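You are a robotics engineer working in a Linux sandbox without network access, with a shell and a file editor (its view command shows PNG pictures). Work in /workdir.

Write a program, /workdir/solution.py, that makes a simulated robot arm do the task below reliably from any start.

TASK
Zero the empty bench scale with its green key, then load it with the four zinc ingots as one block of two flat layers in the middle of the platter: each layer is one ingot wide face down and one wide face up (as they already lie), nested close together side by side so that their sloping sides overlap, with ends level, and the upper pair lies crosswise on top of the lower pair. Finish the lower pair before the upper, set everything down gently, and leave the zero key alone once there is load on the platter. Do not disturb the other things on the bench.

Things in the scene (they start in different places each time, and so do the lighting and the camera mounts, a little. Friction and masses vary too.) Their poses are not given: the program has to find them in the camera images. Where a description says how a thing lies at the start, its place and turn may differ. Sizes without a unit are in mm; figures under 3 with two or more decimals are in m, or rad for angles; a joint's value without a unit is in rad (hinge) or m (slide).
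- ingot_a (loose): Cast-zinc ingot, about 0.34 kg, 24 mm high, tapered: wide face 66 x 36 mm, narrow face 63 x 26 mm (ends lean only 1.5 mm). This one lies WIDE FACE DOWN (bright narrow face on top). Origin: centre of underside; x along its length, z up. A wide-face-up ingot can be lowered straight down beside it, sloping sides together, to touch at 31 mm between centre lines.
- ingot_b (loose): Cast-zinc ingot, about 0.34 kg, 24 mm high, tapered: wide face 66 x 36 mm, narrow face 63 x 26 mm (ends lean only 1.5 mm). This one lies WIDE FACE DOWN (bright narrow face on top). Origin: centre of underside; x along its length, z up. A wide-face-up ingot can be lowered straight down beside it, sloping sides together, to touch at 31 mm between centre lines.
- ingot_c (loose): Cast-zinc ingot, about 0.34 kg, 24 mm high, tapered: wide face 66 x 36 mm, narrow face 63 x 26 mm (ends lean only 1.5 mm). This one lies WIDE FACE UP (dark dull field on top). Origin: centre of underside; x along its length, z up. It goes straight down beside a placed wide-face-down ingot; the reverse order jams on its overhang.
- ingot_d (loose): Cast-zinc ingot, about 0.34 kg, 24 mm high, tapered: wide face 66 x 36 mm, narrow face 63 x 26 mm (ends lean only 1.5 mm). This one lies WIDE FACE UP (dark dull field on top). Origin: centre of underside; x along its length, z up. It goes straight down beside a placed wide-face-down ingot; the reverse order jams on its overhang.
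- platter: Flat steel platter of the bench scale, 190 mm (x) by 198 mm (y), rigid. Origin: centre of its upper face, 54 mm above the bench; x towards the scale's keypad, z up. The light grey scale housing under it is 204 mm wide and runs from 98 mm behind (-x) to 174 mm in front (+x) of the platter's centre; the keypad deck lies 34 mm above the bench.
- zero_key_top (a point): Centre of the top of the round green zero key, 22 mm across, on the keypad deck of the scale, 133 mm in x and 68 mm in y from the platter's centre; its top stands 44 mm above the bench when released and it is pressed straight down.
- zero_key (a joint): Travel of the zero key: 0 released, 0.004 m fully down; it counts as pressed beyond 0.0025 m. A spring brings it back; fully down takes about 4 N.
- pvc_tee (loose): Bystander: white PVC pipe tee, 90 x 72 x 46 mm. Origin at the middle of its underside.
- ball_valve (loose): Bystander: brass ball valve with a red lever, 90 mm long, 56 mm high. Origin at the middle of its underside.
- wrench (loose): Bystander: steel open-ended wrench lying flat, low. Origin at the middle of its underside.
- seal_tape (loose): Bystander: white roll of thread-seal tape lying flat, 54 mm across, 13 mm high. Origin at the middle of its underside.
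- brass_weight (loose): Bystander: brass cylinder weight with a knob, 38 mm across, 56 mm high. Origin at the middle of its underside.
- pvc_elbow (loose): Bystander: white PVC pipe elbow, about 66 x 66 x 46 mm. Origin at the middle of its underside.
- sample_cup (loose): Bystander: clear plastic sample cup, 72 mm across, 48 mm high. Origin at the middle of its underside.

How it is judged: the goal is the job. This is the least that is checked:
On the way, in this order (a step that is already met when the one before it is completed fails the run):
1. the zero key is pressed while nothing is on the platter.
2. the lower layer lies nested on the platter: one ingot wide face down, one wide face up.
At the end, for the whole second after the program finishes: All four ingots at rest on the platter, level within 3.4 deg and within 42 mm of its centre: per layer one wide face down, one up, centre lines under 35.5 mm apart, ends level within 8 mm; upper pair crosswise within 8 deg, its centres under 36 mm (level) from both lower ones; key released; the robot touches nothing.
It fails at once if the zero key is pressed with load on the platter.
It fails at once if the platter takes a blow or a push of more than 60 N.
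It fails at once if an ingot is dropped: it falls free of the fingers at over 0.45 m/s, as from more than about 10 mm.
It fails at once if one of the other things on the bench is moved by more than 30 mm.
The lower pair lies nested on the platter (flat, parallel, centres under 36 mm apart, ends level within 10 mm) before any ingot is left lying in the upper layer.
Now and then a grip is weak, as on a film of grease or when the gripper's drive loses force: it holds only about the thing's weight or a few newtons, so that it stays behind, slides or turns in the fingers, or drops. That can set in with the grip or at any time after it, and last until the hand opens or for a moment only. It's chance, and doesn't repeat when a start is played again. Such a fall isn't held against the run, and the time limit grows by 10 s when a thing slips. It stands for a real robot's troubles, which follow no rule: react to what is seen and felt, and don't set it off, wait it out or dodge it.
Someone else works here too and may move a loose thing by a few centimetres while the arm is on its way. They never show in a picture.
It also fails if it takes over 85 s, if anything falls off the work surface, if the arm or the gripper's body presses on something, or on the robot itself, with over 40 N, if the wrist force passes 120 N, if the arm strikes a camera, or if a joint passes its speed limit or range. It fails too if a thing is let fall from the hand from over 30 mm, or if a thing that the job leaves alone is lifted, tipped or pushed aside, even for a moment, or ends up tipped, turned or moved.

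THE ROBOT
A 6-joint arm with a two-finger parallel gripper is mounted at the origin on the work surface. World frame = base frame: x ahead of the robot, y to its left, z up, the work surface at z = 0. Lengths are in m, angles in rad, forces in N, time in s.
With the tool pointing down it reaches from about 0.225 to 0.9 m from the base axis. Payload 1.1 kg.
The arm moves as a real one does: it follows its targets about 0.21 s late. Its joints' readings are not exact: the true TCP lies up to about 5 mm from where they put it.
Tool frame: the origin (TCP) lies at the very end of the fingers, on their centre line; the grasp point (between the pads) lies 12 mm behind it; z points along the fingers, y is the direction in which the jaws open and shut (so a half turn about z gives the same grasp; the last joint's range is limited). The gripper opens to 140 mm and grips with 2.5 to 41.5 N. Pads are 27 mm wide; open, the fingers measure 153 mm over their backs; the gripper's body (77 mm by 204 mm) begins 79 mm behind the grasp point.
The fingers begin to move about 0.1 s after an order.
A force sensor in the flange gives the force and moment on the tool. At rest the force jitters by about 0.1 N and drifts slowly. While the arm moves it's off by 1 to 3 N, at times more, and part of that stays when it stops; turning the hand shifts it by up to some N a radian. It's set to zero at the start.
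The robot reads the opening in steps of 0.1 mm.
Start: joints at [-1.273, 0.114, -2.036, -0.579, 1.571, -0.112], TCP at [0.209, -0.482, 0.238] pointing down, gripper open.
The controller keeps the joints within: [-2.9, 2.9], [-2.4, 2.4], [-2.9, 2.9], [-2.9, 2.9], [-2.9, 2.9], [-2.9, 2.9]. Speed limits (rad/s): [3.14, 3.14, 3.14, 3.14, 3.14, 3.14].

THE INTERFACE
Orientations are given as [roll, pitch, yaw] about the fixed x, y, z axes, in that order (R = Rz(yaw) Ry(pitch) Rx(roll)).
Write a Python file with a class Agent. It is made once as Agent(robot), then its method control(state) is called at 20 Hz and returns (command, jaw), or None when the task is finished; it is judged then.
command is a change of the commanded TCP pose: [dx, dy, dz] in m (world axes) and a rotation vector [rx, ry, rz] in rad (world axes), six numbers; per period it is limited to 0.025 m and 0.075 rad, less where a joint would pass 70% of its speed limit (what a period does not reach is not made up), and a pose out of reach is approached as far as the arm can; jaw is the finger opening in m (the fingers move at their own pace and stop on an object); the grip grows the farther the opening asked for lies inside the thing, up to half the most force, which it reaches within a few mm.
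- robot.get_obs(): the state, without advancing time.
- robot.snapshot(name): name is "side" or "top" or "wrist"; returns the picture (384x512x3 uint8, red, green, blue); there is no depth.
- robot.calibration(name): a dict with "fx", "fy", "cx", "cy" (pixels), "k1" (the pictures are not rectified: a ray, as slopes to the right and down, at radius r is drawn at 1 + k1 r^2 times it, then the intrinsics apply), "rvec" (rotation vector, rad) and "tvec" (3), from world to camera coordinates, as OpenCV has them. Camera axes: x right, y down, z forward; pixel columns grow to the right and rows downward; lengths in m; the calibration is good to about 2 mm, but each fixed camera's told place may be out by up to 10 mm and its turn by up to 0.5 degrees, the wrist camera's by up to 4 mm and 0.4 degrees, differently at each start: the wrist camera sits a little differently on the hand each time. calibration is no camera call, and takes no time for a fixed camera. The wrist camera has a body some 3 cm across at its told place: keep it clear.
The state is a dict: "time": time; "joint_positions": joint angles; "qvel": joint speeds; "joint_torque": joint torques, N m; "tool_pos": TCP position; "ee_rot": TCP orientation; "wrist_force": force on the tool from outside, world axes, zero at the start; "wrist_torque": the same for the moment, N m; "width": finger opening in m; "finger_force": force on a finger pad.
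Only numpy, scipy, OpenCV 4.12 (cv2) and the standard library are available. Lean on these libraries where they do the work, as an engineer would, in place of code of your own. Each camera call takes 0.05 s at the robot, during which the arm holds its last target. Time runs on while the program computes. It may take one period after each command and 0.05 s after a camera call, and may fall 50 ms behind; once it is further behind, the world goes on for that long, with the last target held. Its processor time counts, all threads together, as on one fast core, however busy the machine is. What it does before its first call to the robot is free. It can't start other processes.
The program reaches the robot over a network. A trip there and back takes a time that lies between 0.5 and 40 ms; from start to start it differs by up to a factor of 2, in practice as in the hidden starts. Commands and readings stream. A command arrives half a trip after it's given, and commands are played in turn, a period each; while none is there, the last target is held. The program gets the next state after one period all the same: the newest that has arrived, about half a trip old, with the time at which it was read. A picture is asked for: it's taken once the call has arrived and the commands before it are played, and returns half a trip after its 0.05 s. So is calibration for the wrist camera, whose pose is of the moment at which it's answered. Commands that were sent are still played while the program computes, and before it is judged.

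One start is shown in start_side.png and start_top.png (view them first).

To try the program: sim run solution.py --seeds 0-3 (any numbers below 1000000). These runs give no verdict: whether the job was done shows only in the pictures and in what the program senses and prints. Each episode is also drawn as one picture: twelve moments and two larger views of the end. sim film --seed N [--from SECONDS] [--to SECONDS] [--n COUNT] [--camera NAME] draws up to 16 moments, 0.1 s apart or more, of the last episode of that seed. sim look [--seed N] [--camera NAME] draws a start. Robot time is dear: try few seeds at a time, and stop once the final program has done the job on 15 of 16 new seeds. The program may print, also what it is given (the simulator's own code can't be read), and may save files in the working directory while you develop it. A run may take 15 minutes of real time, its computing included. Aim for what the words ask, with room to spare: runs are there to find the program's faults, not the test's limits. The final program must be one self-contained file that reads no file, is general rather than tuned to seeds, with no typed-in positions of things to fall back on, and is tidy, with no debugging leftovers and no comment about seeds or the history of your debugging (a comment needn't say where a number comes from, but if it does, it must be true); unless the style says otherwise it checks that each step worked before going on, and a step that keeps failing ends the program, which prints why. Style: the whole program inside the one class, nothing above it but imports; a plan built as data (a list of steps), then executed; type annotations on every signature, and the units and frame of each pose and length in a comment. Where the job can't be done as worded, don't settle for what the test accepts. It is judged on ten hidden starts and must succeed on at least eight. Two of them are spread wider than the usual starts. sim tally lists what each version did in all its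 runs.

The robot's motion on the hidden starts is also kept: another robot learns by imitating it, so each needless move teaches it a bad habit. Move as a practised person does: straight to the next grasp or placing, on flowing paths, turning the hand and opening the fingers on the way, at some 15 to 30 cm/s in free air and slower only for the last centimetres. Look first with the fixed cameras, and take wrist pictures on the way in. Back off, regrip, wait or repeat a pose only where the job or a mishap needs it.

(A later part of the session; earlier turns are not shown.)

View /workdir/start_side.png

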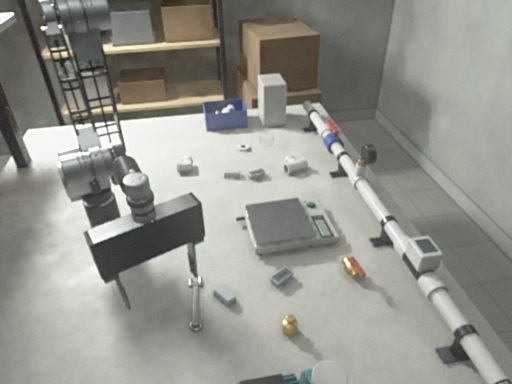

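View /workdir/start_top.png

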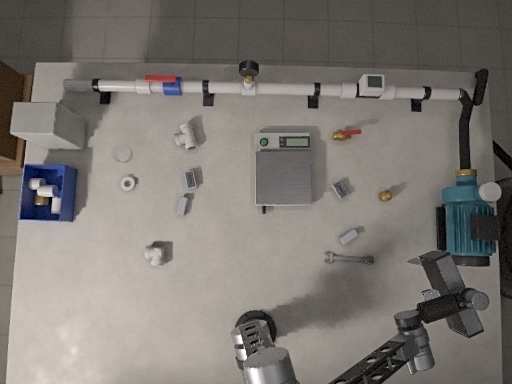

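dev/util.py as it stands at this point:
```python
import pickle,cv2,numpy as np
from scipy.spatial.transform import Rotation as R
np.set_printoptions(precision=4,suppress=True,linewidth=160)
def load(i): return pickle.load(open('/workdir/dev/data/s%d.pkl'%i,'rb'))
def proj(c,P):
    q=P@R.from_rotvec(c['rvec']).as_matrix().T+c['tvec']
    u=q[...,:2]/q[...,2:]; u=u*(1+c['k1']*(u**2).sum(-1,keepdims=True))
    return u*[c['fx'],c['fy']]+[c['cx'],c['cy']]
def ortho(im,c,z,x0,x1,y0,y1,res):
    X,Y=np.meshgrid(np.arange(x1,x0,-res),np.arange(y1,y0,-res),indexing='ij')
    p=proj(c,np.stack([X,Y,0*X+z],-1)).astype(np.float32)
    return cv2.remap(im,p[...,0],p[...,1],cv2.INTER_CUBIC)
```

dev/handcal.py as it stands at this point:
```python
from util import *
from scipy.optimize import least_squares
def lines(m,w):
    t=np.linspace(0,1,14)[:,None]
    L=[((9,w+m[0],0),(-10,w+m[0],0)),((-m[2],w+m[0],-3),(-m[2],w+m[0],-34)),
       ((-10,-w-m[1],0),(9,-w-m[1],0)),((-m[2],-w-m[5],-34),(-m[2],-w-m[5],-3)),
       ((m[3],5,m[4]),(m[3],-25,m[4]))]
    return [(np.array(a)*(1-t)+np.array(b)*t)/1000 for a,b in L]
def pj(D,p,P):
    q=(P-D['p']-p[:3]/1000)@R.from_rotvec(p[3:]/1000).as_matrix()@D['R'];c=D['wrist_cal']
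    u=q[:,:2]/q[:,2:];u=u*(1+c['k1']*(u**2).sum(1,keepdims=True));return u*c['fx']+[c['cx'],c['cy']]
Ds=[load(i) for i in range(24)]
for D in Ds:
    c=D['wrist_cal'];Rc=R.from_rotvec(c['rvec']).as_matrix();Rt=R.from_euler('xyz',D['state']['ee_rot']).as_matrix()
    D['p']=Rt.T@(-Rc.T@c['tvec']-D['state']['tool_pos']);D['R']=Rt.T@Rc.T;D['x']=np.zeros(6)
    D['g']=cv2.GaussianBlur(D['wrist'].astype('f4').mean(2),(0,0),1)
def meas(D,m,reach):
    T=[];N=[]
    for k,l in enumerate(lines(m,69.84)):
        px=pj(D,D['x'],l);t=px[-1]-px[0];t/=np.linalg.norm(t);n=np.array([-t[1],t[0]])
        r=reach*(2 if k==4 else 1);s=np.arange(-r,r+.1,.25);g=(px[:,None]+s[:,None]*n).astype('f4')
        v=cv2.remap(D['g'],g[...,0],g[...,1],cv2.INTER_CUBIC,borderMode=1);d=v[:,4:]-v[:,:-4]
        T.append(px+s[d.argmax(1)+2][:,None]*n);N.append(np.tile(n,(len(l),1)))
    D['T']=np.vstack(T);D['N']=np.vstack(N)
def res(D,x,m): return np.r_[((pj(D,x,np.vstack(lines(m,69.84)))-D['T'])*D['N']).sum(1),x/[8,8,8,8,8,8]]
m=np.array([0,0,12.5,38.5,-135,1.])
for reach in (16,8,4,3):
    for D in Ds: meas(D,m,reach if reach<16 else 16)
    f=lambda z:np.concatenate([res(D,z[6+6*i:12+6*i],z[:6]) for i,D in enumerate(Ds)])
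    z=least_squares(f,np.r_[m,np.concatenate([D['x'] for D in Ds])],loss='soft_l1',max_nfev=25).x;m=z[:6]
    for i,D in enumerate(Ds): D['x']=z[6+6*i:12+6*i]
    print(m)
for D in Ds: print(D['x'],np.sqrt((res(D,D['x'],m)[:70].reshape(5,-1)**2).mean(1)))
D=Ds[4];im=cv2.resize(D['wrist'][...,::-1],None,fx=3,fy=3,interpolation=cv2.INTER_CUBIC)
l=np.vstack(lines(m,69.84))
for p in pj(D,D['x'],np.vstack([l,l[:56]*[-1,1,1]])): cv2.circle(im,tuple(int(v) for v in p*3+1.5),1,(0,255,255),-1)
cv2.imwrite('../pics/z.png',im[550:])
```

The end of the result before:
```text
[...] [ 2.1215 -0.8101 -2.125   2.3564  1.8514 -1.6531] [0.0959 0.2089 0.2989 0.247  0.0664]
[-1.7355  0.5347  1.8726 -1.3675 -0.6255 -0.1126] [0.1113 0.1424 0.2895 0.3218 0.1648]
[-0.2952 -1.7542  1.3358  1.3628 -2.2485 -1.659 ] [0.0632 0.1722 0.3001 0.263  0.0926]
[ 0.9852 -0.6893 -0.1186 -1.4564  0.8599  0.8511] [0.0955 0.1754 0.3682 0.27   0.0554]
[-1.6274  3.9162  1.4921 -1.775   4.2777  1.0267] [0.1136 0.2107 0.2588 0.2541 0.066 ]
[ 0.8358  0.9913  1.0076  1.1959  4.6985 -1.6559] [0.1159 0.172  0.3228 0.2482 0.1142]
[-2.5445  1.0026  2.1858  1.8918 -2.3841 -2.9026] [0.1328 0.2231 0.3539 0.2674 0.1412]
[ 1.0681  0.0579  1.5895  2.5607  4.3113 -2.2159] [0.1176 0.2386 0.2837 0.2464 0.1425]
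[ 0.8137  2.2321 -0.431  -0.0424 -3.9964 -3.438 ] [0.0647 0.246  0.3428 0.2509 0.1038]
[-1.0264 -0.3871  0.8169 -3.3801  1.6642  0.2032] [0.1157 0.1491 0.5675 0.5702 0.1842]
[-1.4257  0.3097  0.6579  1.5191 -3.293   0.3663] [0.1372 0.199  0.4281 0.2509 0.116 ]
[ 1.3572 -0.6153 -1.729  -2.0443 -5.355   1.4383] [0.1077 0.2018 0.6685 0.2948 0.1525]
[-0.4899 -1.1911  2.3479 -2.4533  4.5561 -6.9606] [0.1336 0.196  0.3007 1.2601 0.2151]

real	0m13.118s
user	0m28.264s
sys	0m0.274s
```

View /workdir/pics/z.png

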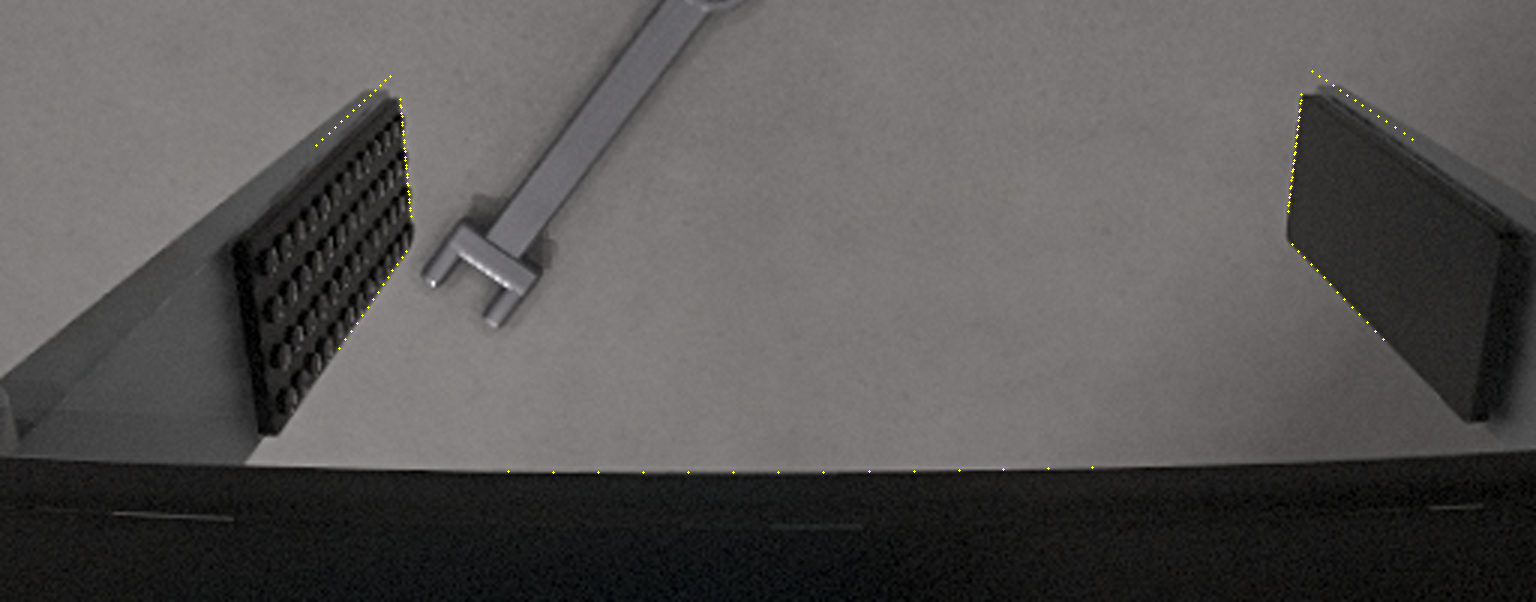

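```bash
cd /workdir/dev; python3 - <<'E'
s=open('handcal.py').read()
a=s.index('    L=[');b=s.index('    return [(np')
s=s[:a]+'''    L=[((9,w+m[1],m[0]),(-9,w+m[1],m[0])),((-m[2],w+m[1],-6),(-m[2],w+m[1],-44)),
       ((-9,-w-m[5],m[0]),(9,-w-m[5],m[0])),((-m[6],-w-m[5],-44),(-m[6],-w-m[5],-6)),
       ((m[3],15,m[4]),(m[3],-35,m[4]))]
'''+s[b:]
s=s.replace('m=np.array([0,0,12.5,38.5,-135,1.])','m=np.array([-3,1,13,30,-124,0,13.])').replace('z[6+6*i:12+6*i]','z[7+6*i:13+6*i]').replace('z[:6]','z[:7]').replace("loss='soft_l1',max_nfev=25","method='lm'").replace('x/[8,8,8,8,8,8]','x/[3,3,3,5,5,5]').replace("(16,8,4,3)","(16,8,4,3,2)")
open('handcal.py','w').write(s)
E
time python3 handcal.py
```

```text
[  26.8252   14.8523   27.346    28.0209 -122.0898   10.4216   27.4283]
[ -77.3504  -33.1647  -22.6622   29.529  -124.7146  -26.1644  -22.5462]
[ -68.0373  -27.8493  -18.468    30.8823 -125.6946  -23.3647  -17.9587]
[ -78.0922  -33.648   -22.7867   30.8518 -125.8764  -25.8451  -22.6189]
[ -33.1702  -11.7205   -2.036    30.4123 -124.5462  -10.0599   -1.9857]
[ 1.1391  0.7813  0.7902 -2.0039  0.3299  3.9803] [1.3538 1.2386 1.3082 0.9922 0.2243]
[ 1.1898  2.9884  0.0946 -4.8447 -4.3061  3.5827] [0.8526 0.9322 1.2262 1.1232 0.2024]
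[ 2.8388 -0.309  -2.1681  2.5622  2.7815 -2.7289] [1.3599 1.0863 0.9931 1.2015 0.1133]
[-0.1986  0.625   1.0953 -2.4834 -5.6444  1.5163] [0.8258 1.071  1.1988 1.015  0.1157]
[-0.9248 -0.2999 -2.2993 -6.0559 -7.1641 -2.3009] [0.923  1.0009 1.1324 1.115  0.2576]
[ -1.3437   0.6188  -1.8199   2.8876 -14.6943   2.2231] [1.1864 1.0858 1.0124 1.1261 0.4622]
[-1.5748  0.0808  3.0405 -1.3553  6.4615  3.3723] [1.4229 1.0098 1.3158 1.1296 0.2325]
[-0.8139  1.1446  0.9139 -1.4053 -0.1142  2.5346] [0.8728 1.0859 1.2339 1.02   0.1132]
[ 0.8378  1.8858 -0.6161  2.594   3.6813  0.8648] [1.1565 1.2559 0.9142 0.3348 0.3816]
[ 1.2453  0.12   -0.871   0.4154 -2.9813  3.3806] [1.1028 1.0002 1.23   1.0874 0.3301]
[ 1.8723  1.7776 -2.7417 -5.3019  2.5185 -3.8523] [1.1139 0.573  1.1038 1.1019 0.4464]
[ 1.3782  0.1278 -1.5933  7.0549  9.2298 -0.4929] [1.2084 1.1805 1.0501 1.0376 1.0148]
[-1.6481  0.7092  2.0165 -2.6152  0.9106 -1.5431] [0.8956 1.0327 1.1488 1.24   0.0857]
[ 0.2823 -0.7847  0.7844  1.9708 -0.2679 -2.3623] [0.9444 1.0553 1.262  1.1971 0.1435]
[ 0.4612 -1.0142  0.875  -4.945   1.6642 -2.5136] [1.5014 1.1515 1.216  1.2607 0.0952]
[-2.1538  1.5718  1.2236 -5.8264 18.4013 -4.6196] [0.8893 1.2922 1.2077 1.1813 0.3205]
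[ 1.6905 -1.3146  0.5396 -4.9268  2.4934 -9.6886] [0.8654 1.1146 0.8691 1.2796 0.1989]
[-0.78    0.964   0.8883 -0.6349 -9.0825 -5.5541] [1.2303 1.1312 1.194  0.8353 0.1008]
[ 1.6422 -0.6956  1.0405 -3.3237  6.6831 -9.5455] [1.0183 1.1782 0.9954 1.1058 0.2136]
[ 1.3549  1.5211 -1.0915 -1.9462 -0.6953 -4.8163] [1.0242 1.0355 1.1501 1.2893 0.1482]
[-0.0266  1.761   0.532   0.1715 -4.6673  5.2414] [1.0784 1.0467 1.1189 1.2141 0.1651]
[-1.257   0.57    0.9449 -1.4204 -4.3135 -0.051 ] [1.1181 1.0919 1.346  0.4042 0.2327]
[ 0.701  -0.9711 -0.7815 -2.8125 -2.5301  0.2969] [1.1957 1.2996 1.2357 1.0904 0.1496]
[-0.8171  0.1906  2.8068 -0.8863  8.179  -5.9202] [1.2179 1.2194 1.1515 1.3471 0.175 ]

real	0m22.609s
user	0m22.878s
sys	0m0.162s
```

```bash
cd /workdir/dev; sed -i "s/w+m\[1\]/w/g; s/-m\[6\]/-m[2]/g; s/method='lm'/loss='soft_l1',x_scale='jac',max_nfev=40/; s/\[-3,1,13,30,-124,0,13.\]/[-5,0,12,30,-124,-1,13.]/" handcal.py; time python3 handcal.py
```

View /workdir/pics/z.png

```text
[   -2.7131 -1387.6211    13.2416    28.6473  -122.7283     0.9327  2202.8296]
[    -2.1336    961.5104     13.5142     28.0852   -122.1021      1.5418 -41204.8438]
[     -1.4199 -105202.9061      13.8765      27.7287    -121.6422       2.1167  205767.2667]
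[     -1.2446 -741602.0402      13.9652      27.3693    -121.1826       2.2811 1402235.8551]
[       -1.0077   2712141.1421        14.0541        27.1462      -120.8671         2.4616 -14841070.6556]
[ 1.2207 -3.0924  0.0282 -3.2225  2.4047  2.8713] [0.1364 0.202  0.3881 0.3463 0.17  ]
[ 0.7267  0.7726 -0.461  -2.0636  1.9095  0.7744] [0.1261 0.1708 0.2099 0.2614 0.1171]
[ 2.1707 -2.1125 -1.5988  2.9694  0.8657 -3.8118] [0.1439 0.1668 0.2592 0.5239 0.1232]
[-0.8856 -1.8919  0.7461 -1.5935  0.8078  1.0729] [0.1147 0.1556 0.5531 0.2195 0.1595]
[-0.7938 -1.808  -3.7354 -1.4919 -4.5412  2.6982] [0.1414 0.1868 0.3263 0.2611 0.1117]
[-2.5297 -2.4467 -2.0608  2.1425 -6.1784 -2.6024] [0.0882 0.2513 0.4264 0.2972 0.156 ]
[-0.7093 -2.9543  1.7395 -1.1382  2.7881  1.3271] [0.1044 0.189  0.4342 0.278  0.1537]
[-0.7836 -0.7237 -0.0449 -1.0325  2.4574  2.0395] [0.1623 0.1648 0.2594 0.2076 0.1146]
[ 0.2923 -0.3821 -0.1635  2.2031  0.8331 -4.533 ] [0.1246 0.1671 0.2483 0.2034 0.1625]
[-0.1225 -3.3874  0.4535  0.7868 -3.8988 -1.2566] [0.1205 0.1857 0.3193 0.2254 0.1289]
[ 1.815   0.5789 -2.8986 -2.7943 -1.0304  1.3339] [0.1175 0.2405 0.2514 0.2968 0.1334]
[ 2.2182 -2.3125 -2.338   5.0263  1.4127 -1.9982] [0.12   0.1636 0.3006 0.4688 0.1648]
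[-1.7128 -1.2818  1.6334  0.0584 -0.6746 -0.9613] [0.1092 0.1642 0.2327 0.3024 0.1735]
[-0.1906 -3.6114  1.1281  2.3349 -2.7403 -2.0669] [0.0264 0.2265 0.3521 0.2913 0.172 ]
[ 1.1319 -2.5152 -0.3117 -0.153   0.132   0.185 ] [0.0656 0.1977 0.3996 0.2557 0.077 ]
[-1.5843  1.6565  1.2325 -1.9879  4.0586 -1.0877] [0.1231 0.2233 0.284  0.3363 0.1202]
[ 1.0187 -0.9967  0.8319  1.513   3.9894 -2.1676] [0.0798 0.1701 0.3103 0.2407 0.1096]
[-2.6138 -0.8823  1.8635  2.9442 -1.246  -3.8333] [0.0911 0.1768 0.348  0.2293 0.0961]
[ 1.3844 -2.0537  1.4241  2.4502  2.7263 -3.0181] [0.1556 0.1871 0.2806 0.2763 0.1553]
[ 0.8378  0.2441 -0.6152  0.6119 -3.8373 -4.441 ] [0.066  0.2198 0.2856 0.4581 0.0675]
[-0.9985 -2.091   0.5028 -1.6271  1.9412  0.147 ] [0.1652 0.2889 0.4776 0.2475 0.2026]
[-1.4868 -1.8686  0.3605  1.3853 -2.539  -1.2389] [0.1346 0.1658 0.5163 0.2038 0.1648]
[ 1.2732 -2.487  -2.0117 -0.9773 -3.6911  0.6199] [0.1494 0.2288 0.4995 0.1944 0.1847]
[-0.2547 -2.3736  2.0519  1.0173  4.0916 -4.5749] [0.1595 0.2132 0.2436 0.8118 0.1662]

real	0m11.299s
user	0m24.533s
sys	0m0.228s
```

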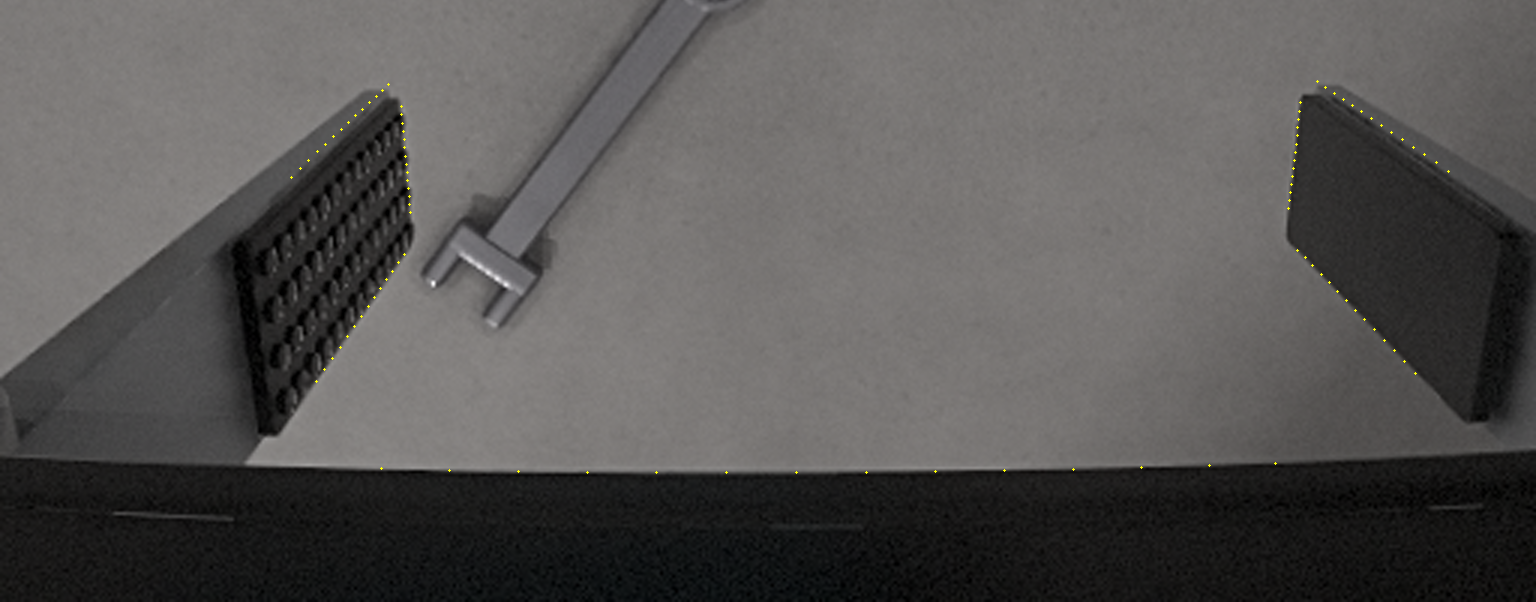

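```bash
cd /workdir/dev; sed -i "s/-w-m\[5\]/-w/g; s/,x_scale='jac'//" handcal.py; python3 handcal.py | head -8
cd /workdir; cat > solution.py <<'E'
from collections import deque
from types import SimpleNamespace
from typing import Any, Callable, Generator, Iterator, Optional

import cv2
import numpy as np
from scipy.optimize import least_squares
from scipy.spatial.transform import Rotation


class Agent:
    PERIOD = 0.05
    HEIGHT = 0.024
    WIDE = (0.018, 0.033)
    NARROW = (0.013, 0.0315)
    FIELD = (0.0145, 0.0295)
    PITCH = 0.0325
    PLATTER_Z = 0.054
    KEY = np.array([0.133, 0.068, 0.044])
    TIP_RISE = 0.006
    OPEN, SHUT = 0.082, 0.052
    SPEED, ACCEL, BRAKE = 0.28, 0.9, 0.6
    TURN_ARM = 0.22
    CLEAR_Z = 0.075

    def __init__(self, robot: Any) -> None:
        cv2.setNumThreads(1)
        self.robot = robot
        self.state = {}
        self.command = None
        self.velocity = np.zeros(4)
        self.offset = np.zeros(4)
        self.history = deque(maxlen=16)
        self.jaw = 0.14
        self.block = []
        self.program = self._run()

    def control(self, state: dict) -> Optional[tuple]:
        self.state = state
        self.tcp = np.r_[state["tool_pos"], state["ee_rot"][2]]
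        if self.command is None:
            self.command = self.tcp.copy()
        self.tcp[3] = self.command[3] + self._wrap(self.tcp[3] - self.command[3], 2 * np.pi)
        self.history.append(np.r_[state["time"], self.command, state["wrist_force"][2]])
        try:
            step = next(self.program)
        except StopIteration:
            return None
        self.command = self.command + step
        return [*step[:3], 0.0, 0.0, step[3]], self.jaw

    def _run(self):
        self._survey()
        yield from self._zero()
        for k in range(4):
            yield from self._load(k)

    def _survey(self):
        top = self._look("top")
        self._calibrate_wrist()
        self.scale = self._find_scale(top)
        found = self._find_ingots(top, np.array([0.49, 0.0]), (0.3, 0.56), 0.02, 4)
        found.sort(key=lambda f: f.shade)
        self.loose = [SimpleNamespace(pose=f.pose, up=i < 2) for i, f in enumerate(found)]

    def _zero(self):
        self.jaw = 0.0
        goal = np.r_[self._to_world(self.scale, self.KEY), self.scale[3]]
        goal[2] += 0.03
        yield from self._travel(goal, 0.11, 0.06)
        view = self._look("wrist")
        key = self._find_key(view, goal[:2], (0.045, 0.045))
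        shift = key - goal[:2]
        print("shift", shift)
        self.scale[:2] += shift
        for ingot in self.loose:
            ingot.pose[:2] += shift
        goal[:2] = key
        yield from self._travel(goal, 0.11, 0.004)
        goal[2] = self.KEY[2] - 0.004
        ok = yield from self._lower(goal, 0.006, 0.009, 7.0)
        print("key", ok, self.tcp)

    def _load(self, k):
        up, layer = k % 2 == 1, k // 2
        yaw = self.scale[3] + (0, np.pi / 2)[layer]
        ingot = min((i for i in self.loose if i.up == up), key=lambda i: np.linalg.norm(i.pose[:2] - self.command[:2]))
        grip_yaw = yaw + self._wrap(ingot.pose[3] - yaw, np.pi)
        bearing = np.arctan2(ingot.pose[1], ingot.pose[0])
        if abs(grip_yaw - bearing + 0.12) > 2.55:
            grip_yaw -= np.pi * np.sign(grip_yaw - bearing)
        ingot.pose[3] = grip_yaw
        top = self.PLATTER_Z + self.HEIGHT * ((k + 1) // 2)
        yield from self._rise(top + 0.002)
        self.jaw = self.OPEN
        yield from self._travel(self._above(ingot.pose, 0.095), max(top + 0.02, 0.11), 0.01)
        view = self._look("wrist")
        f = self._find_ingots(view, ingot.pose[:2], (0.08, 0.08), 0.016, 1)[0]
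        f.pose[3] = grip_yaw + self._wrap(f.pose[3] - grip_yaw, np.pi)
        ingot.pose, _ = self._fit_ingot(view, f.pose, up, (12, 4, 3))
        yield from self._travel(self._above(ingot.pose, self.CLEAR_Z), self.CLEAR_Z, 0.003)
        while self.command[2] > 0.04:
            yield self._steer(self._above(ingot.pose, self.TIP_RISE), self.SPEED, 0.15)
        ingot.pose, _ = self._fit_ingot(self._look("wrist"), ingot.pose, up, (6, 3))
        goal = self._above(ingot.pose, ingot.pose[2] + self.TIP_RISE)
        while self.tcp[2] > goal[2] + 0.004:
            yield self._steer(goal, self.SPEED, 0.08)
        self.jaw = self.SHUT
        for _ in range(9):
            yield self._steer(goal, self.SPEED, 0.08)
        self._fit_ingot(self._look("wrist"), ingot.pose, up, (6, 3))
        yield from self._rise(0.058)
        slot = np.r_[self.scale[:2], self.PLATTER_Z + layer * self.HEIGHT, yaw, 0, 0]
        slot[:3] = self._to_world(slot, np.array([self.PITCH / 2 * (-1 if up else 1), 0, 0]))
        hover = top + 0.022 + self.TIP_RISE
        yield from self._travel(self._above(slot, hover), hover + 0.01, 0.05)
        self._look("wrist")
        yield from self._travel(self._above(slot, hover), hover + 0.01, 0.002)
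        view = self._look("wrist")
        self._fit_ingot(view, np.r_[view.tcp - [0, 0, self.TIP_RISE, 0], 0, 0], up, (8, 3))
        ok = yield from self._lower(self._above(slot, slot[2] + self.TIP_RISE), 0.006, 0.008, 4.5)
        print("down", ok, self.tcp - self._above(slot, slot[2] + self.TIP_RISE))
        self.jaw = self.OPEN
        while self.state["width"] < 0.072:
            yield np.zeros(4)
        yield from self._rise(slot[2] + 0.06)
        self._fit_ingot(self._look("wrist"), slot, up, (6, 3))
        self.loose = [i for i in self.loose if i is not ingot]

    # motion
    def _steer(self, goal, speed, climb):
        past = np.array(self.history)
        ages = np.arange(0.11, 0.6, 0.04)
        lagged = np.average([np.interp(past[-1, 0] - ages, past[:, 0], past[:, i]) for i in (1, 2)], axis=1, weights=np.exp(-ages / 0.13))
        if np.linalg.norm(lagged - self.command[:2]) < 0.003:
            self.offset[:2] += 0.15 * (np.clip(self.tcp[:2] - lagged, -0.003, 0.003) - self.offset[:2])
        error = goal - self.offset - self.command
        wanted = np.zeros(4)
        for axes, distance, limit in (([0, 1, 3], self._span(error), speed), ([2], abs(error[2]), climb)):
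            kick = self.BRAKE * self.PERIOD
            pace = min(limit, np.sqrt(kick ** 2 + 2 * self.BRAKE * distance) - kick)
            wanted[axes] = error[axes] * pace / max(distance, 1e-9)
        change = wanted - self.velocity
        most = self.ACCEL * self.PERIOD
        change[[0, 1, 3]] *= most / max(self._span(change), most)
        change[2] = np.clip(change[2], -most, most)
        self.velocity = self.velocity + change
        return self.velocity * self.PERIOD

    def _span(self, move):
        return max(np.hypot(move[0], move[1]), abs(move[3]) * self.TURN_ARM)

    def _travel(self, goal, cruise, within):
        while (left := self._span(goal - self.offset - self.command)) > within:
            height = goal[2] + (cruise - goal[2]) * min(1.0, left / 0.06)
            climb = 0.2 if height > self.command[2] else np.clip(1.3 * self.SPEED * (self.command[2] - goal[2]) / left, 0.03, 0.15)
            yield self._steer(self._above(goal, height), self.SPEED, climb)

    def _rise(self, height):
        goal = self._above(self.command + self.offset, height + 0.03)
        while self.command[2] < height:
            yield self._steer(goal, self.SPEED, 0.2)

    def _lower(self, goal, before, beyond, force):
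        while self.tcp[2] > goal[2] - beyond:
            forces = np.array(self.history)[:, 5]
            if self.tcp[2] > goal[2] + before + 0.002:
                free = np.median(forces[-6:])
            elif forces[-1] - free > force:
                self.velocity = np.zeros(4)
                yield np.array([0, 0, self.tcp[2] - 0.001 - self.command[2], 0])
                return True
            climb = min(0.12, 0.012 + 5 * max(0.0, self.command[2] - goal[2] - before))
            yield self._steer(self._above(goal, goal[2] - beyond - 0.005), self.SPEED, climb)
        return False

    # geometry
    @staticmethod
    def _wrap(angle, period):
        return (angle + period / 2) % period - period / 2

    @staticmethod
    def _above(pose, height):
        return np.array([pose[0], pose[1], height, pose[3]])

    @staticmethod
    def _axes(pose):
        return Rotation.from_euler("ZYX", pose[3:6]).as_matrix()

    def _to_world(self, pose, points):
        return points @ self._axes(pose).T + pose[:3]

    def _to_local(self, pose, points):
        return (points - pose[:3]) @ self._axes(pose)

    @staticmethod
    def _rectangle(half, z):
        return np.array([[sx * half[0], sy * half[1], z] for sx, sy in ((1, 1), (-1, 1), (-1, -1), (1, -1))])

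    def _corners(self, up):
        bottom, top = (self.NARROW, self.WIDE) if up else (self.WIDE, self.NARROW)
        return np.vstack([self._rectangle(bottom, 0.0), self._rectangle(top, self.HEIGHT)])

    # vision
    def _look(self, name):
        image = self.robot.snapshot(name).astype(np.float32)
        view = SimpleNamespace(image=np.log(cv2.GaussianBlur(image, (0, 0), 0.8) + 8), hand=None)
        if name == "wrist":
            state = self.robot.get_obs()
            view.hand = np.r_[state["tool_pos"], state["ee_rot"][::-1]]
            view.tcp = view.hand[:4]
            view.width = state["width"]
            view.lens = self.lens
            view.origin = self._to_world(view.hand, self.mount_origin)
            view.axes = self._axes(view.hand) @ self.mount_axes
        else:
            view.lens = self.robot.calibration(name)
            view.axes = Rotation.from_rotvec(view.lens["rvec"]).as_matrix().T
            view.origin = -view.axes @ view.lens["tvec"]
        return view

    @staticmethod
    def _project(view, points):
        local = (points - view.origin) @ view.axes
        slopes = local[..., :2] / local[..., 2:]
        slopes = slopes * (1 + view.lens["k1"] * np.minimum((slopes ** 2).sum(-1, keepdims=True), 2.0))
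        return slopes * [view.lens["fx"], view.lens["fy"]] + [view.lens["cx"], view.lens["cy"]]

    @staticmethod
    def _sample(image, pixels):
        return cv2.remap(image, pixels.astype(np.float32), None, cv2.INTER_LINEAR, borderMode=cv2.BORDER_REPLICATE)

    def _plan_view(self, view, centre, half, z, cell):
        x, y = np.meshgrid(*(c + np.arange(-h, h, cell) for c, h in zip(centre, half)))
        grid = np.stack([x, y, np.full_like(x, z)], -1)
        return grid, self._sample(view.image, self._project(view, grid))

    def _calibrate_wrist(self):
        self.lens = self.robot.calibration("wrist")
        state = self.robot.get_obs()
        hand = np.r_[state["tool_pos"], state["ee_rot"][::-1]]
        axes = Rotation.from_rotvec(self.lens["rvec"]).as_matrix().T
        self.mount_origin = self._to_local(hand, -axes @ self.lens["tvec"])
        self.mount_axes = self._axes(hand).T @ axes
        view = self._look("wrist")
        y = view.width / 2
        edges = np.array([[(0.009, y, -0.0037), (-0.009, y, -0.0037)], [(-0.0128, y, -0.006), (-0.0128, y, -0.044)],
                          [(-0.009, -y, -0.0037), (0.009, -y, -0.0037)], [(-0.0128, -y, -0.044), (-0.0128, -y, -0.006)],
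                          [(0.028, 0.015, -0.122), (0.028, -0.035, -0.122)]])
        sigma = np.array([3, 3, 3, 4, 4, 4]) * 1e-3
        pose = view.hand
        for used, reach in ((4, 18), (5, 14), (5, 4)):
            pose, share = self._fit_edges(view, edges[:used], np.ones(3) / 3, pose, view.hand, sigma, reach)
        old = self.mount_origin
        self.mount_origin = self._to_local(pose, view.origin)
        self.mount_axes = self._axes(pose).T @ view.axes
        print("mount", (self.mount_origin - old) * 1000, share)

    def _find_key(self, view, centre, half):
        grid, colour = self._plan_view(view, centre, half, self.KEY[2], 0.002)
        colour = cv2.GaussianBlur(colour - np.median(colour[::4, ::4], axis=(0, 1)), (0, 0), 1)
        green = colour[..., 1] - np.maximum(colour[..., 0], colour[..., 2])
        peak = np.unravel_index(cv2.blur(green, (7, 7)).argmax(), green.shape)
        _, labels = cv2.connectedComponents((green > green[peak] / 2).astype(np.uint8))
        return grid[labels == labels[peak]].mean(0)[:2]

    def _find_scale(self, view):
        key = self._find_key(view, np.array([0.55, 0.0]), (0.27, 0.4))
        grid, colour = self._plan_view(view, key, (0.19, 0.19), self.KEY[2], 0.002)
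        colour = cv2.GaussianBlur(colour, (0, 0), 1.5)
        green = colour @ np.float32([-0.5, 1, -0.5])
        green -= np.median(green)
        ring = abs(np.linalg.norm(grid[..., :2] - key, axis=-1) - 0.122) < 0.01
        peak = np.unravel_index((cv2.blur(green, (9, 9)) * ring).argmax(), green.shape)
        _, labels = cv2.connectedComponents((green > 0.7 * green[peak]).astype(np.uint8))
        along = key - grid[labels == labels[peak]].mean(0)[:2]
        pose = np.r_[key, 0, np.arctan2(-along[0], along[1]), 0, 0]
        pose[:2] = self._to_world(pose, -self.KEY)[:2]
        return pose

    def _find_ingots(self, view, centre, half, z, count):
        cell = 0.003
        grid, colour = self._plan_view(view, centre, np.add(half, 0.03), z, cell)
        blue = colour[..., 2] - colour[..., 0]
        blue = np.clip(blue - np.median(blue), -0.02, 0.2)
        light = colour.mean(-1)
        blue[light < np.median(light) - 1.0] = 0
        local = self._to_local(self.scale, grid)
        blue[(abs(local[..., 0] - 0.038) < 0.14) & (abs(local[..., 1]) < 0.106)] = 0
        steps = np.arange(-17, 18) * cell
        patch = np.stack(np.meshgrid(steps, steps, [0.0]), -1)[:, :, 0]
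        yaws = np.arange(18) * np.pi / 18
        scores = []
        for yaw in yaws:
            outside = (abs(self._to_local(np.r_[0, 0, 0, yaw, 0, 0], patch))[..., :2] - self.WIDE).max(-1)
            core, rim = np.clip(-outside / cell, 0, 1), (outside > 0.002) & (outside < 0.012)
            scores.append(cv2.filter2D(blue, -1, core / core.sum() - rim / rim.sum()))
        scores = np.array(scores)
        best = scores.max(0) * (abs(grid[..., :2] - centre) < half).all(-1)
        found = []
        for _ in range(count):
            row, column = np.unravel_index(best.argmax(), best.shape)
            pose = np.r_[grid[row, column, :2], 0, yaws[scores[:, row, column].argmax()], 0, 0]
            outside = (abs(self._to_local(pose, grid))[..., :2] - self.WIDE).max(-1)
            shade = light[outside < -0.01].mean() - light[abs(outside + 0.003) < 0.002].mean()
            found.append(SimpleNamespace(pose=pose, score=best[row, column], shade=shade))
            best[outside < 0.015] = 0
        return found

    def _fit_edges(self, view, edges, weights, pose, prior, sigma, reach):
        along = np.linspace(0, 1, 14)[:, None]
        points = np.vstack([a + along * (b - a) for a, b in edges])
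        pixels = self._project(view, self._to_world(pose, points))
        tangents = np.gradient(pixels.reshape(len(edges), -1, 2), axis=1).reshape(-1, 2)
        tangents /= np.linalg.norm(tangents, axis=1, keepdims=True)
        normals = tangents[:, ::-1] * [-1, 1]
        steps = np.arange(-reach - 1, reach + 1.1, 0.25)
        lines = pixels[:, None] + steps[:, None] * normals[:, None]
        profile = np.mean([self._sample(view.image, lines + side * tangents[:, None]) for side in (-1.5, 0, 1.5)], axis=0)
        profile = np.exp(profile @ weights)
        rise = profile[:, 8:] - profile[:, :-8]
        targets = pixels + steps[4 + rise.argmax(1), None] * normals

        def misfit(change):
            moved = self._project(view, self._to_world(prior + change * sigma, points))
            return np.r_[((moved - targets) * normals).sum(1), change * 0.5]

        fit = least_squares(misfit, (pose - prior) / sigma, loss="soft_l1", f_scale=0.5, max_nfev=8)
        return prior + fit.x * sigma, np.mean(abs(fit.fun[:-6]) < 1.0)

    def _fit_ingot(self, view, prior, up, reaches):
        pose = prior
        sigma = np.array([0.01, 0.01, 0.004, 0.2, 0.002, 0.002])
        corners = self._rectangle(self.FIELD, self.HEIGHT) if up else self._corners(up)
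        weights = np.ones(3) / 3 if up else np.array([1.0, 0, -1])
        for reach in reaches:
            pixels = self._project(view, self._to_world(pose, corners)).astype(np.float32)
            ring = corners[cv2.convexHull(pixels, clockwise=True, returnPoints=False).ravel()]
            edges = np.array([(a + 0.15 * (b - a), b - 0.15 * (b - a)) for a, b in zip(ring, np.roll(ring, -1, 0)) if a[2] == b[2]])
            pose, share = self._fit_edges(view, edges, weights, pose, prior, sigma, reach)
        return pose, share
E
cat > dev/tail.py <<'E'

import pickle as _pk, time as _tm
np.set_printoptions(precision=4, suppress=True, linewidth=170)
_Base = Agent
class Agent(_Base):
    def __init__(s, robot):
        s._log=[]; s._views=[]; s._fits=[]; s._id=None
        o=s
        class Rb:
            def get_obs(_): return robot.get_obs()
            def calibration(_,n): return robot.calibration(n)
            def snapshot(_,n):
                o._raw=robot.snapshot(n)
                if o._id is None: o._id=int(o._raw.sum())%100000; print('ID',o._id)
                return o._raw
        super().__init__(Rb())
    def _look(s,name,*a,**k):
        v=super()._look(name,*a,**k); d=dict(vars(v)); d.pop('image'); d.update(raw=s._raw,t=s.state['time'],name=name); s._views.append(d); v.n=len(s._views)-1
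        return v
    def _fit_ingot(s,view,prior,up,*a,**k):
        r=super()._fit_ingot(view,prior,up,*a,**k)
        s._fits.append(dict(n=view.n,prior=prior.copy(),up=up,res=_pk.loads(_pk.dumps(r)),a=_pk.loads(_pk.dumps(a)),k=k))
        return r
    def _dump(s):
        _pk.dump(dict(log=s._log,views=s._views,fits=s._fits,scale=getattr(s,'scale',None),block=s.block),open('/workdir/dev/data/run_%d.pkl'%s._id,'wb'))
    def control(s,st):
        try: r=super().control(st)
        except Exception:
            s._dump(); raise
        s._log.append((dict(st),s.command.copy(),s.jaw,s.offset.copy()))
        if r is None or len(s._log)%100==0: s._dump()
        return r
E
cat > dev/run.sh <<'E'
#!/bin/bash
cd /workdir; cat solution.py dev/tail.py $2 > dev/logged.py; sim run dev/logged.py --seeds $1 | tee dev/last.log
python3 - <<'P'
import re,os
for s,h in re.findall(r'seed (\d+): .*?ID (\d+)',open('/workdir/dev/last.log').read(),re.S):
    os.rename('/workdir/dev/data/run_%s.pkl'%h,'/workdir/dev/data/r%s.pkl'%s)
P
E
chmod +x dev/run.sh
cat > dev/offline.py <<'E'
from util import *
import sys,time; sys.path.insert(0,'..')
from solution import Agent
class Rb:
    def __init__(s,d): s.d=d
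    def snapshot(s,n): return s.d[n]
    def calibration(s,n): return s.d[n+'_cal']
    def get_obs(s): return s.d['state']
for i in range(24):
    a=Agent(Rb(load(i)));t=time.time();a._survey();t=time.time()-t
    s=''
    for f in a._find_ingots(a._look('top'),np.array([.49,0]),(.3,.56),.02,5):
        q=a._to_local(a.scale,a._to_world(f.pose,np.array([[x,y,0] for y in(-.033,.033) for x in(-.0135,0,.0135)])));g=np.hypot(np.maximum(abs(q[:,0]-.038)-.136,0),np.maximum(abs(q[:,1])-.102,0)).min()
        s+=' (%.2f %.2f s%.3f %.2f g%d)'%(*f.pose[:2],f.score,f.shade,g*1000)
    print(i,round(t,2),a.scale[[0,1,3]],s)
E
cd dev; python3 offline.py
```

```text
[  -3.8962  105.3449   12.7242   28.6156 -122.736  -222.1055  329.4549]
[   -4.0074  2101.1152    12.65      27.9617  -121.953   2756.8791 -2225.2901]
[    -4.0155 -15974.8085     12.6707     27.3653   -121.1971  40881.4763 -10005.4664]
[    -4.0014  70339.4413     12.6593     27.0097   -120.7222 540572.9674 245391.5892]
[     -3.9929 4712350.8337      12.6549      26.6328    -120.2209 3533154.9889 1131891.2345]
[ 1.2479 -1.6669  0.0618 -3.1923  1.8546  2.3396] [0.1174 0.2644 0.267  0.2832 0.2003]
[ 0.6981  2.0001 -0.447  -2.6788  1.9539  0.1912] [0.0911 0.2048 0.2216 0.2115 0.1504]
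[ 2.1409 -0.883  -1.5612  1.9555  0.7925 -3.7628] [0.1386 0.2198 0.2418 0.5767 0.1191]
mount [ 0.9784 -1.7358  0.2663] 1.0
0 0.13 [ 0.5305 -0.0854 -0.2538]  (0.41 -0.24 s0.070 -0.35 g58) (0.66 -0.27 s0.068 0.14 g39) (0.47 0.44 s0.066 -0.26 g373) (0.53 0.18 s0.062 0.11 g120) (0.33 -0.36 s0.027 0.06 g179)
mount [ 0.446   2.3649 -0.2559] 1.0
1 0.12 [0.492  0.0802 0.219 ]  (0.36 -0.33 s0.050 -0.40 g256) (0.60 -0.23 s0.048 -0.38 g189) (0.65 0.29 s0.041 0.19 g50) (0.32 0.35 s0.039 0.14 g165) (0.28 -0.30 s0.016 -0.08 g260)
mount [ 1.8907 -1.2461 -1.3636] 0.9857142857142858
2 0.12 [ 0.5004  0.0224 -0.2099]  (0.48 0.36 s0.049 -0.36 g191) (0.61 -0.19 s0.049 -0.41 g48) (0.44 -0.30 s0.044 0.06 g208) (0.61 0.21 s0.038 0.15 g66) (0.31 -0.27 s0.010 0.01 g191)
mount [-1.1453 -0.4431  0.9811] 0.9857142857142858
3 0.11 [ 0.5174 -0.0074  0.0387]  (0.55 -0.41 s0.079 -0.40 g263) (0.53 -0.27 s0.069 -0.35 g144) (0.36 0.38 s0.062 0.21 g260) (0.67 0.23 s0.060 0.17 g94) (0.28 0.37 s0.026 0.19 g274)
mount [-1.0331 -0.4336 -3.4363] 1.0
4 0.12 [ 0.4437  0.0498 -0.2204]  (0.52 -0.38 s0.066 -0.40 g263) (0.63 0.23 s0.064 -0.42 g89) (0.56 -0.20 s0.054 0.11 g88) (0.40 0.37 s0.052 0.18 g168) (0.26 -0.33 s0.022 -0.16 g274)
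mount [-2.6707 -1.2506 -1.789 ] 1.0
5 0.12 [ 0.553   0.0254 -0.1185]  (0.39 0.28 s0.061 -0.43 g144) (0.56 0.37 s0.054 -0.24 g202) (0.62 -0.27 s0.054 0.13 g150) (0.53 -0.31 s0.053 0.07 g207) (0.73 0.22 s0.016 0.18 g88)
mount [-0.9417 -1.7186  1.9793] 1.0
6 0.12 [ 0.5424 -0.0872 -0.0619]  (0.46 0.39 s0.042 -0.30 g340) (0.54 0.43 s0.041 -0.36 g381) (0.59 -0.37 s0.040 0.04 g144) (0.54 -0.30 s0.036 0.06 g76) (0.70 -0.17 s0.008 -0.14 g0)
mount [-1.0217  0.7299  0.2234] 1.0
7 0.12 [ 0.5668 -0.0499 -0.1379]  (0.63 -0.27 s0.071 -0.42 g74) (0.50 -0.36 s0.071 -0.43 g177) (0.42 0.27 s0.055 0.15 g185) (0.59 0.22 s0.054 0.17 g151) (0.30 0.41 s0.019 0.16 g353)
mount [0.0027 0.9761 0.0933] 1.0
8 0.12 [ 0.4636 -0.0092  0.1403]  (0.54 -0.39 s0.077 -0.43 g246) (0.36 -0.40 s0.069 -0.50 g241) (0.49 0.33 s0.064 0.13 g205) (0.57 0.18 s0.062 0.11 g32) (0.28 -0.37 s0.037 0.02 g234)
mount [-0.3441 -1.7802  0.6282] 1.0
9 0.12 [ 0.5876 -0.0151  0.1306]  (0.44 0.23 s0.079 -0.34 g128) (0.40 -0.25 s0.072 0.06 g131) (0.62 -0.27 s0.070 0.13 g119) (0.61 0.35 s0.067 -0.24 g221) (0.77 0.33 s0.034 0.18 g188)
mount [ 1.4984  1.9125 -2.6388] 1.0
10 0.11 [ 0.5005 -0.0384 -0.1845]  (0.62 -0.28 s0.077 -0.41 g84) (0.45 -0.32 s0.070 -0.41 g154) (0.60 0.25 s0.056 0.15 g170) (0.40 0.32 s0.051 0.13 g207) (0.28 -0.34 s0.033 -0.05 g210)
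mount [ 2.0044 -0.8564 -2.1057] 1.0
11 0.12 [ 0.4043 -0.0981 -0.2346]  (0.54 -0.32 s0.066 -0.40 g54) (0.35 0.23 s0.064 -0.37 g171) (0.51 -0.41 s0.060 0.10 g138) (0.57 0.21 s0.055 0.13 g197) (0.74 0.25 s0.024 0.16 g286)
mount [-2.0049 -0.1585  1.8364] 1.0
12 0.12 [ 0.5431  0.0044 -0.1629]  (0.41 -0.18 s0.059 -0.38 g62) (0.51 0.22 s0.054 -0.34 g88) (0.35 0.27 s0.046 0.18 g158) (0.63 -0.24 s0.043 0.17 g96) (0.27 -0.27 s0.014 0.01 g211)
mount [-0.3866 -2.479   1.2823] 1.0
13 0.12 [ 0.5244  0.1209 -0.1267]  (0.52 -0.25 s0.040 0.04 g252) (0.45 -0.16 s0.039 0.08 g159) (0.43 0.30 s0.039 -0.25 g49) (0.54 0.35 s0.034 -0.20 g91) (0.29 -0.31 s0.011 -0.01 g328)
mount [ 0.9123 -1.386  -0.0915] 1.0
14 0.12 [0.5077 0.0636 0.1829]  (0.46 -0.31 s0.053 -0.42 g242) (0.34 0.42 s0.050 -0.32 g260) (0.50 0.42 s0.040 0.16 g222) (0.49 -0.18 s0.039 0.12 g95) (0.27 -0.30 s0.014 -0.23 g256)
mount [-1.8861  3.1428  1.4745] 1.0
15 0.12 [ 0.5258  0.1558 -0.2289]  (0.51 -0.37 s0.036 0.07 g381) (0.38 0.23 s0.035 0.18 g25) (0.38 -0.30 s0.033 -0.29 g351) (0.61 0.33 s0.025 -0.16 g55) (0.28 -0.37 s0.008 -0.06 g433)
mount [0.7178 0.2024 1.0792] 1.0
16 0.12 [ 0.5022 -0.1058 -0.074 ]  (0.39 -0.31 s0.063 -0.37 g99) (0.51 0.21 s0.059 -0.33 g192) (0.48 -0.42 s0.051 0.11 g182) (0.40 0.39 s0.048 0.15 g346) (0.30 0.36 s0.016 0.13 g345)
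mount [-2.7458  0.2306  2.0954] 1.0
17 0.12 [ 0.5208 -0.0207 -0.0725]  (0.51 -0.36 s0.041 -0.35 g203) (0.42 -0.30 s0.039 -0.36 g148) (0.53 0.38 s0.035 0.13 g283) (0.38 0.27 s0.034 0.08 g158) (0.27 -0.24 s0.012 -0.04 g163)
mount [ 0.9903 -1.0978  1.6861] 1.0
18 0.11 [ 0.4526  0.0664 -0.2073]  (0.62 -0.25 s0.092 -0.43 g149) (0.48 -0.33 s0.090 -0.40 g243) (0.62 0.31 s0.079 0.20 g137) (0.48 0.37 s0.076 0.19 g173) (0.24 -0.32 s0.045 -0.05 g290)
mount [ 0.6384  1.3838 -0.4154] 1.0
19 0.12 [ 0.5637 -0.0378 -0.2184]  (0.55 -0.33 s0.078 -0.40 g154) (0.62 -0.21 s0.068 0.20 g32) (0.33 0.35 s0.055 0.15 g292) (0.56 0.41 s0.051 -0.18 g305) (0.27 0.41 s0.025 0.17 g359)
mount [-1.2868 -0.5131  0.7578] 0.9857142857142858
20 0.12 [ 0.4432 -0.0231  0.0142]  (0.45 0.31 s0.079 -0.25 g209) (0.52 0.19 s0.066 0.12 g76) (0.53 -0.35 s0.057 0.04 g201) (0.42 -0.36 s0.045 -0.24 g217) (0.31 0.30 s0.034 0.15 g192)
mount [-1.6624 -0.351   0.5528] 1.0
21 0.12 [ 0.5325 -0.0377 -0.2176]  (0.44 -0.26 s0.068 -0.38 g95) (0.60 -0.37 s0.066 0.07 g190) (0.65 0.19 s0.056 0.10 g116) (0.56 0.42 s0.048 -0.22 g322) (0.76 0.24 s0.024 0.11 g184)
mount [ 1.1334 -1.0529 -1.7927] 1.0
22 0.12 [0.5442 0.0425 0.0701]  (0.54 0.24 s0.071 -0.41 g64) (0.43 -0.32 s0.068 -0.37 g225) (0.37 0.29 s0.058 0.10 g134) (0.62 -0.27 s0.057 0.07 g181) (0.32 -0.32 s0.033 0.01 g254)
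mount [-0.5508 -0.9754  2.2697] 0.9428571428571428
23 0.12 [ 0.4807 -0.0957 -0.2038]  (0.49 -0.39 s0.079 -0.40 g154) (0.51 0.27 s0.071 -0.35 g236) (0.40 -0.24 s0.066 0.17 g43) (0.58 0.37 s0.061 0.20 g356) (0.32 -0.30 s0.031 -0.03 g102)
```

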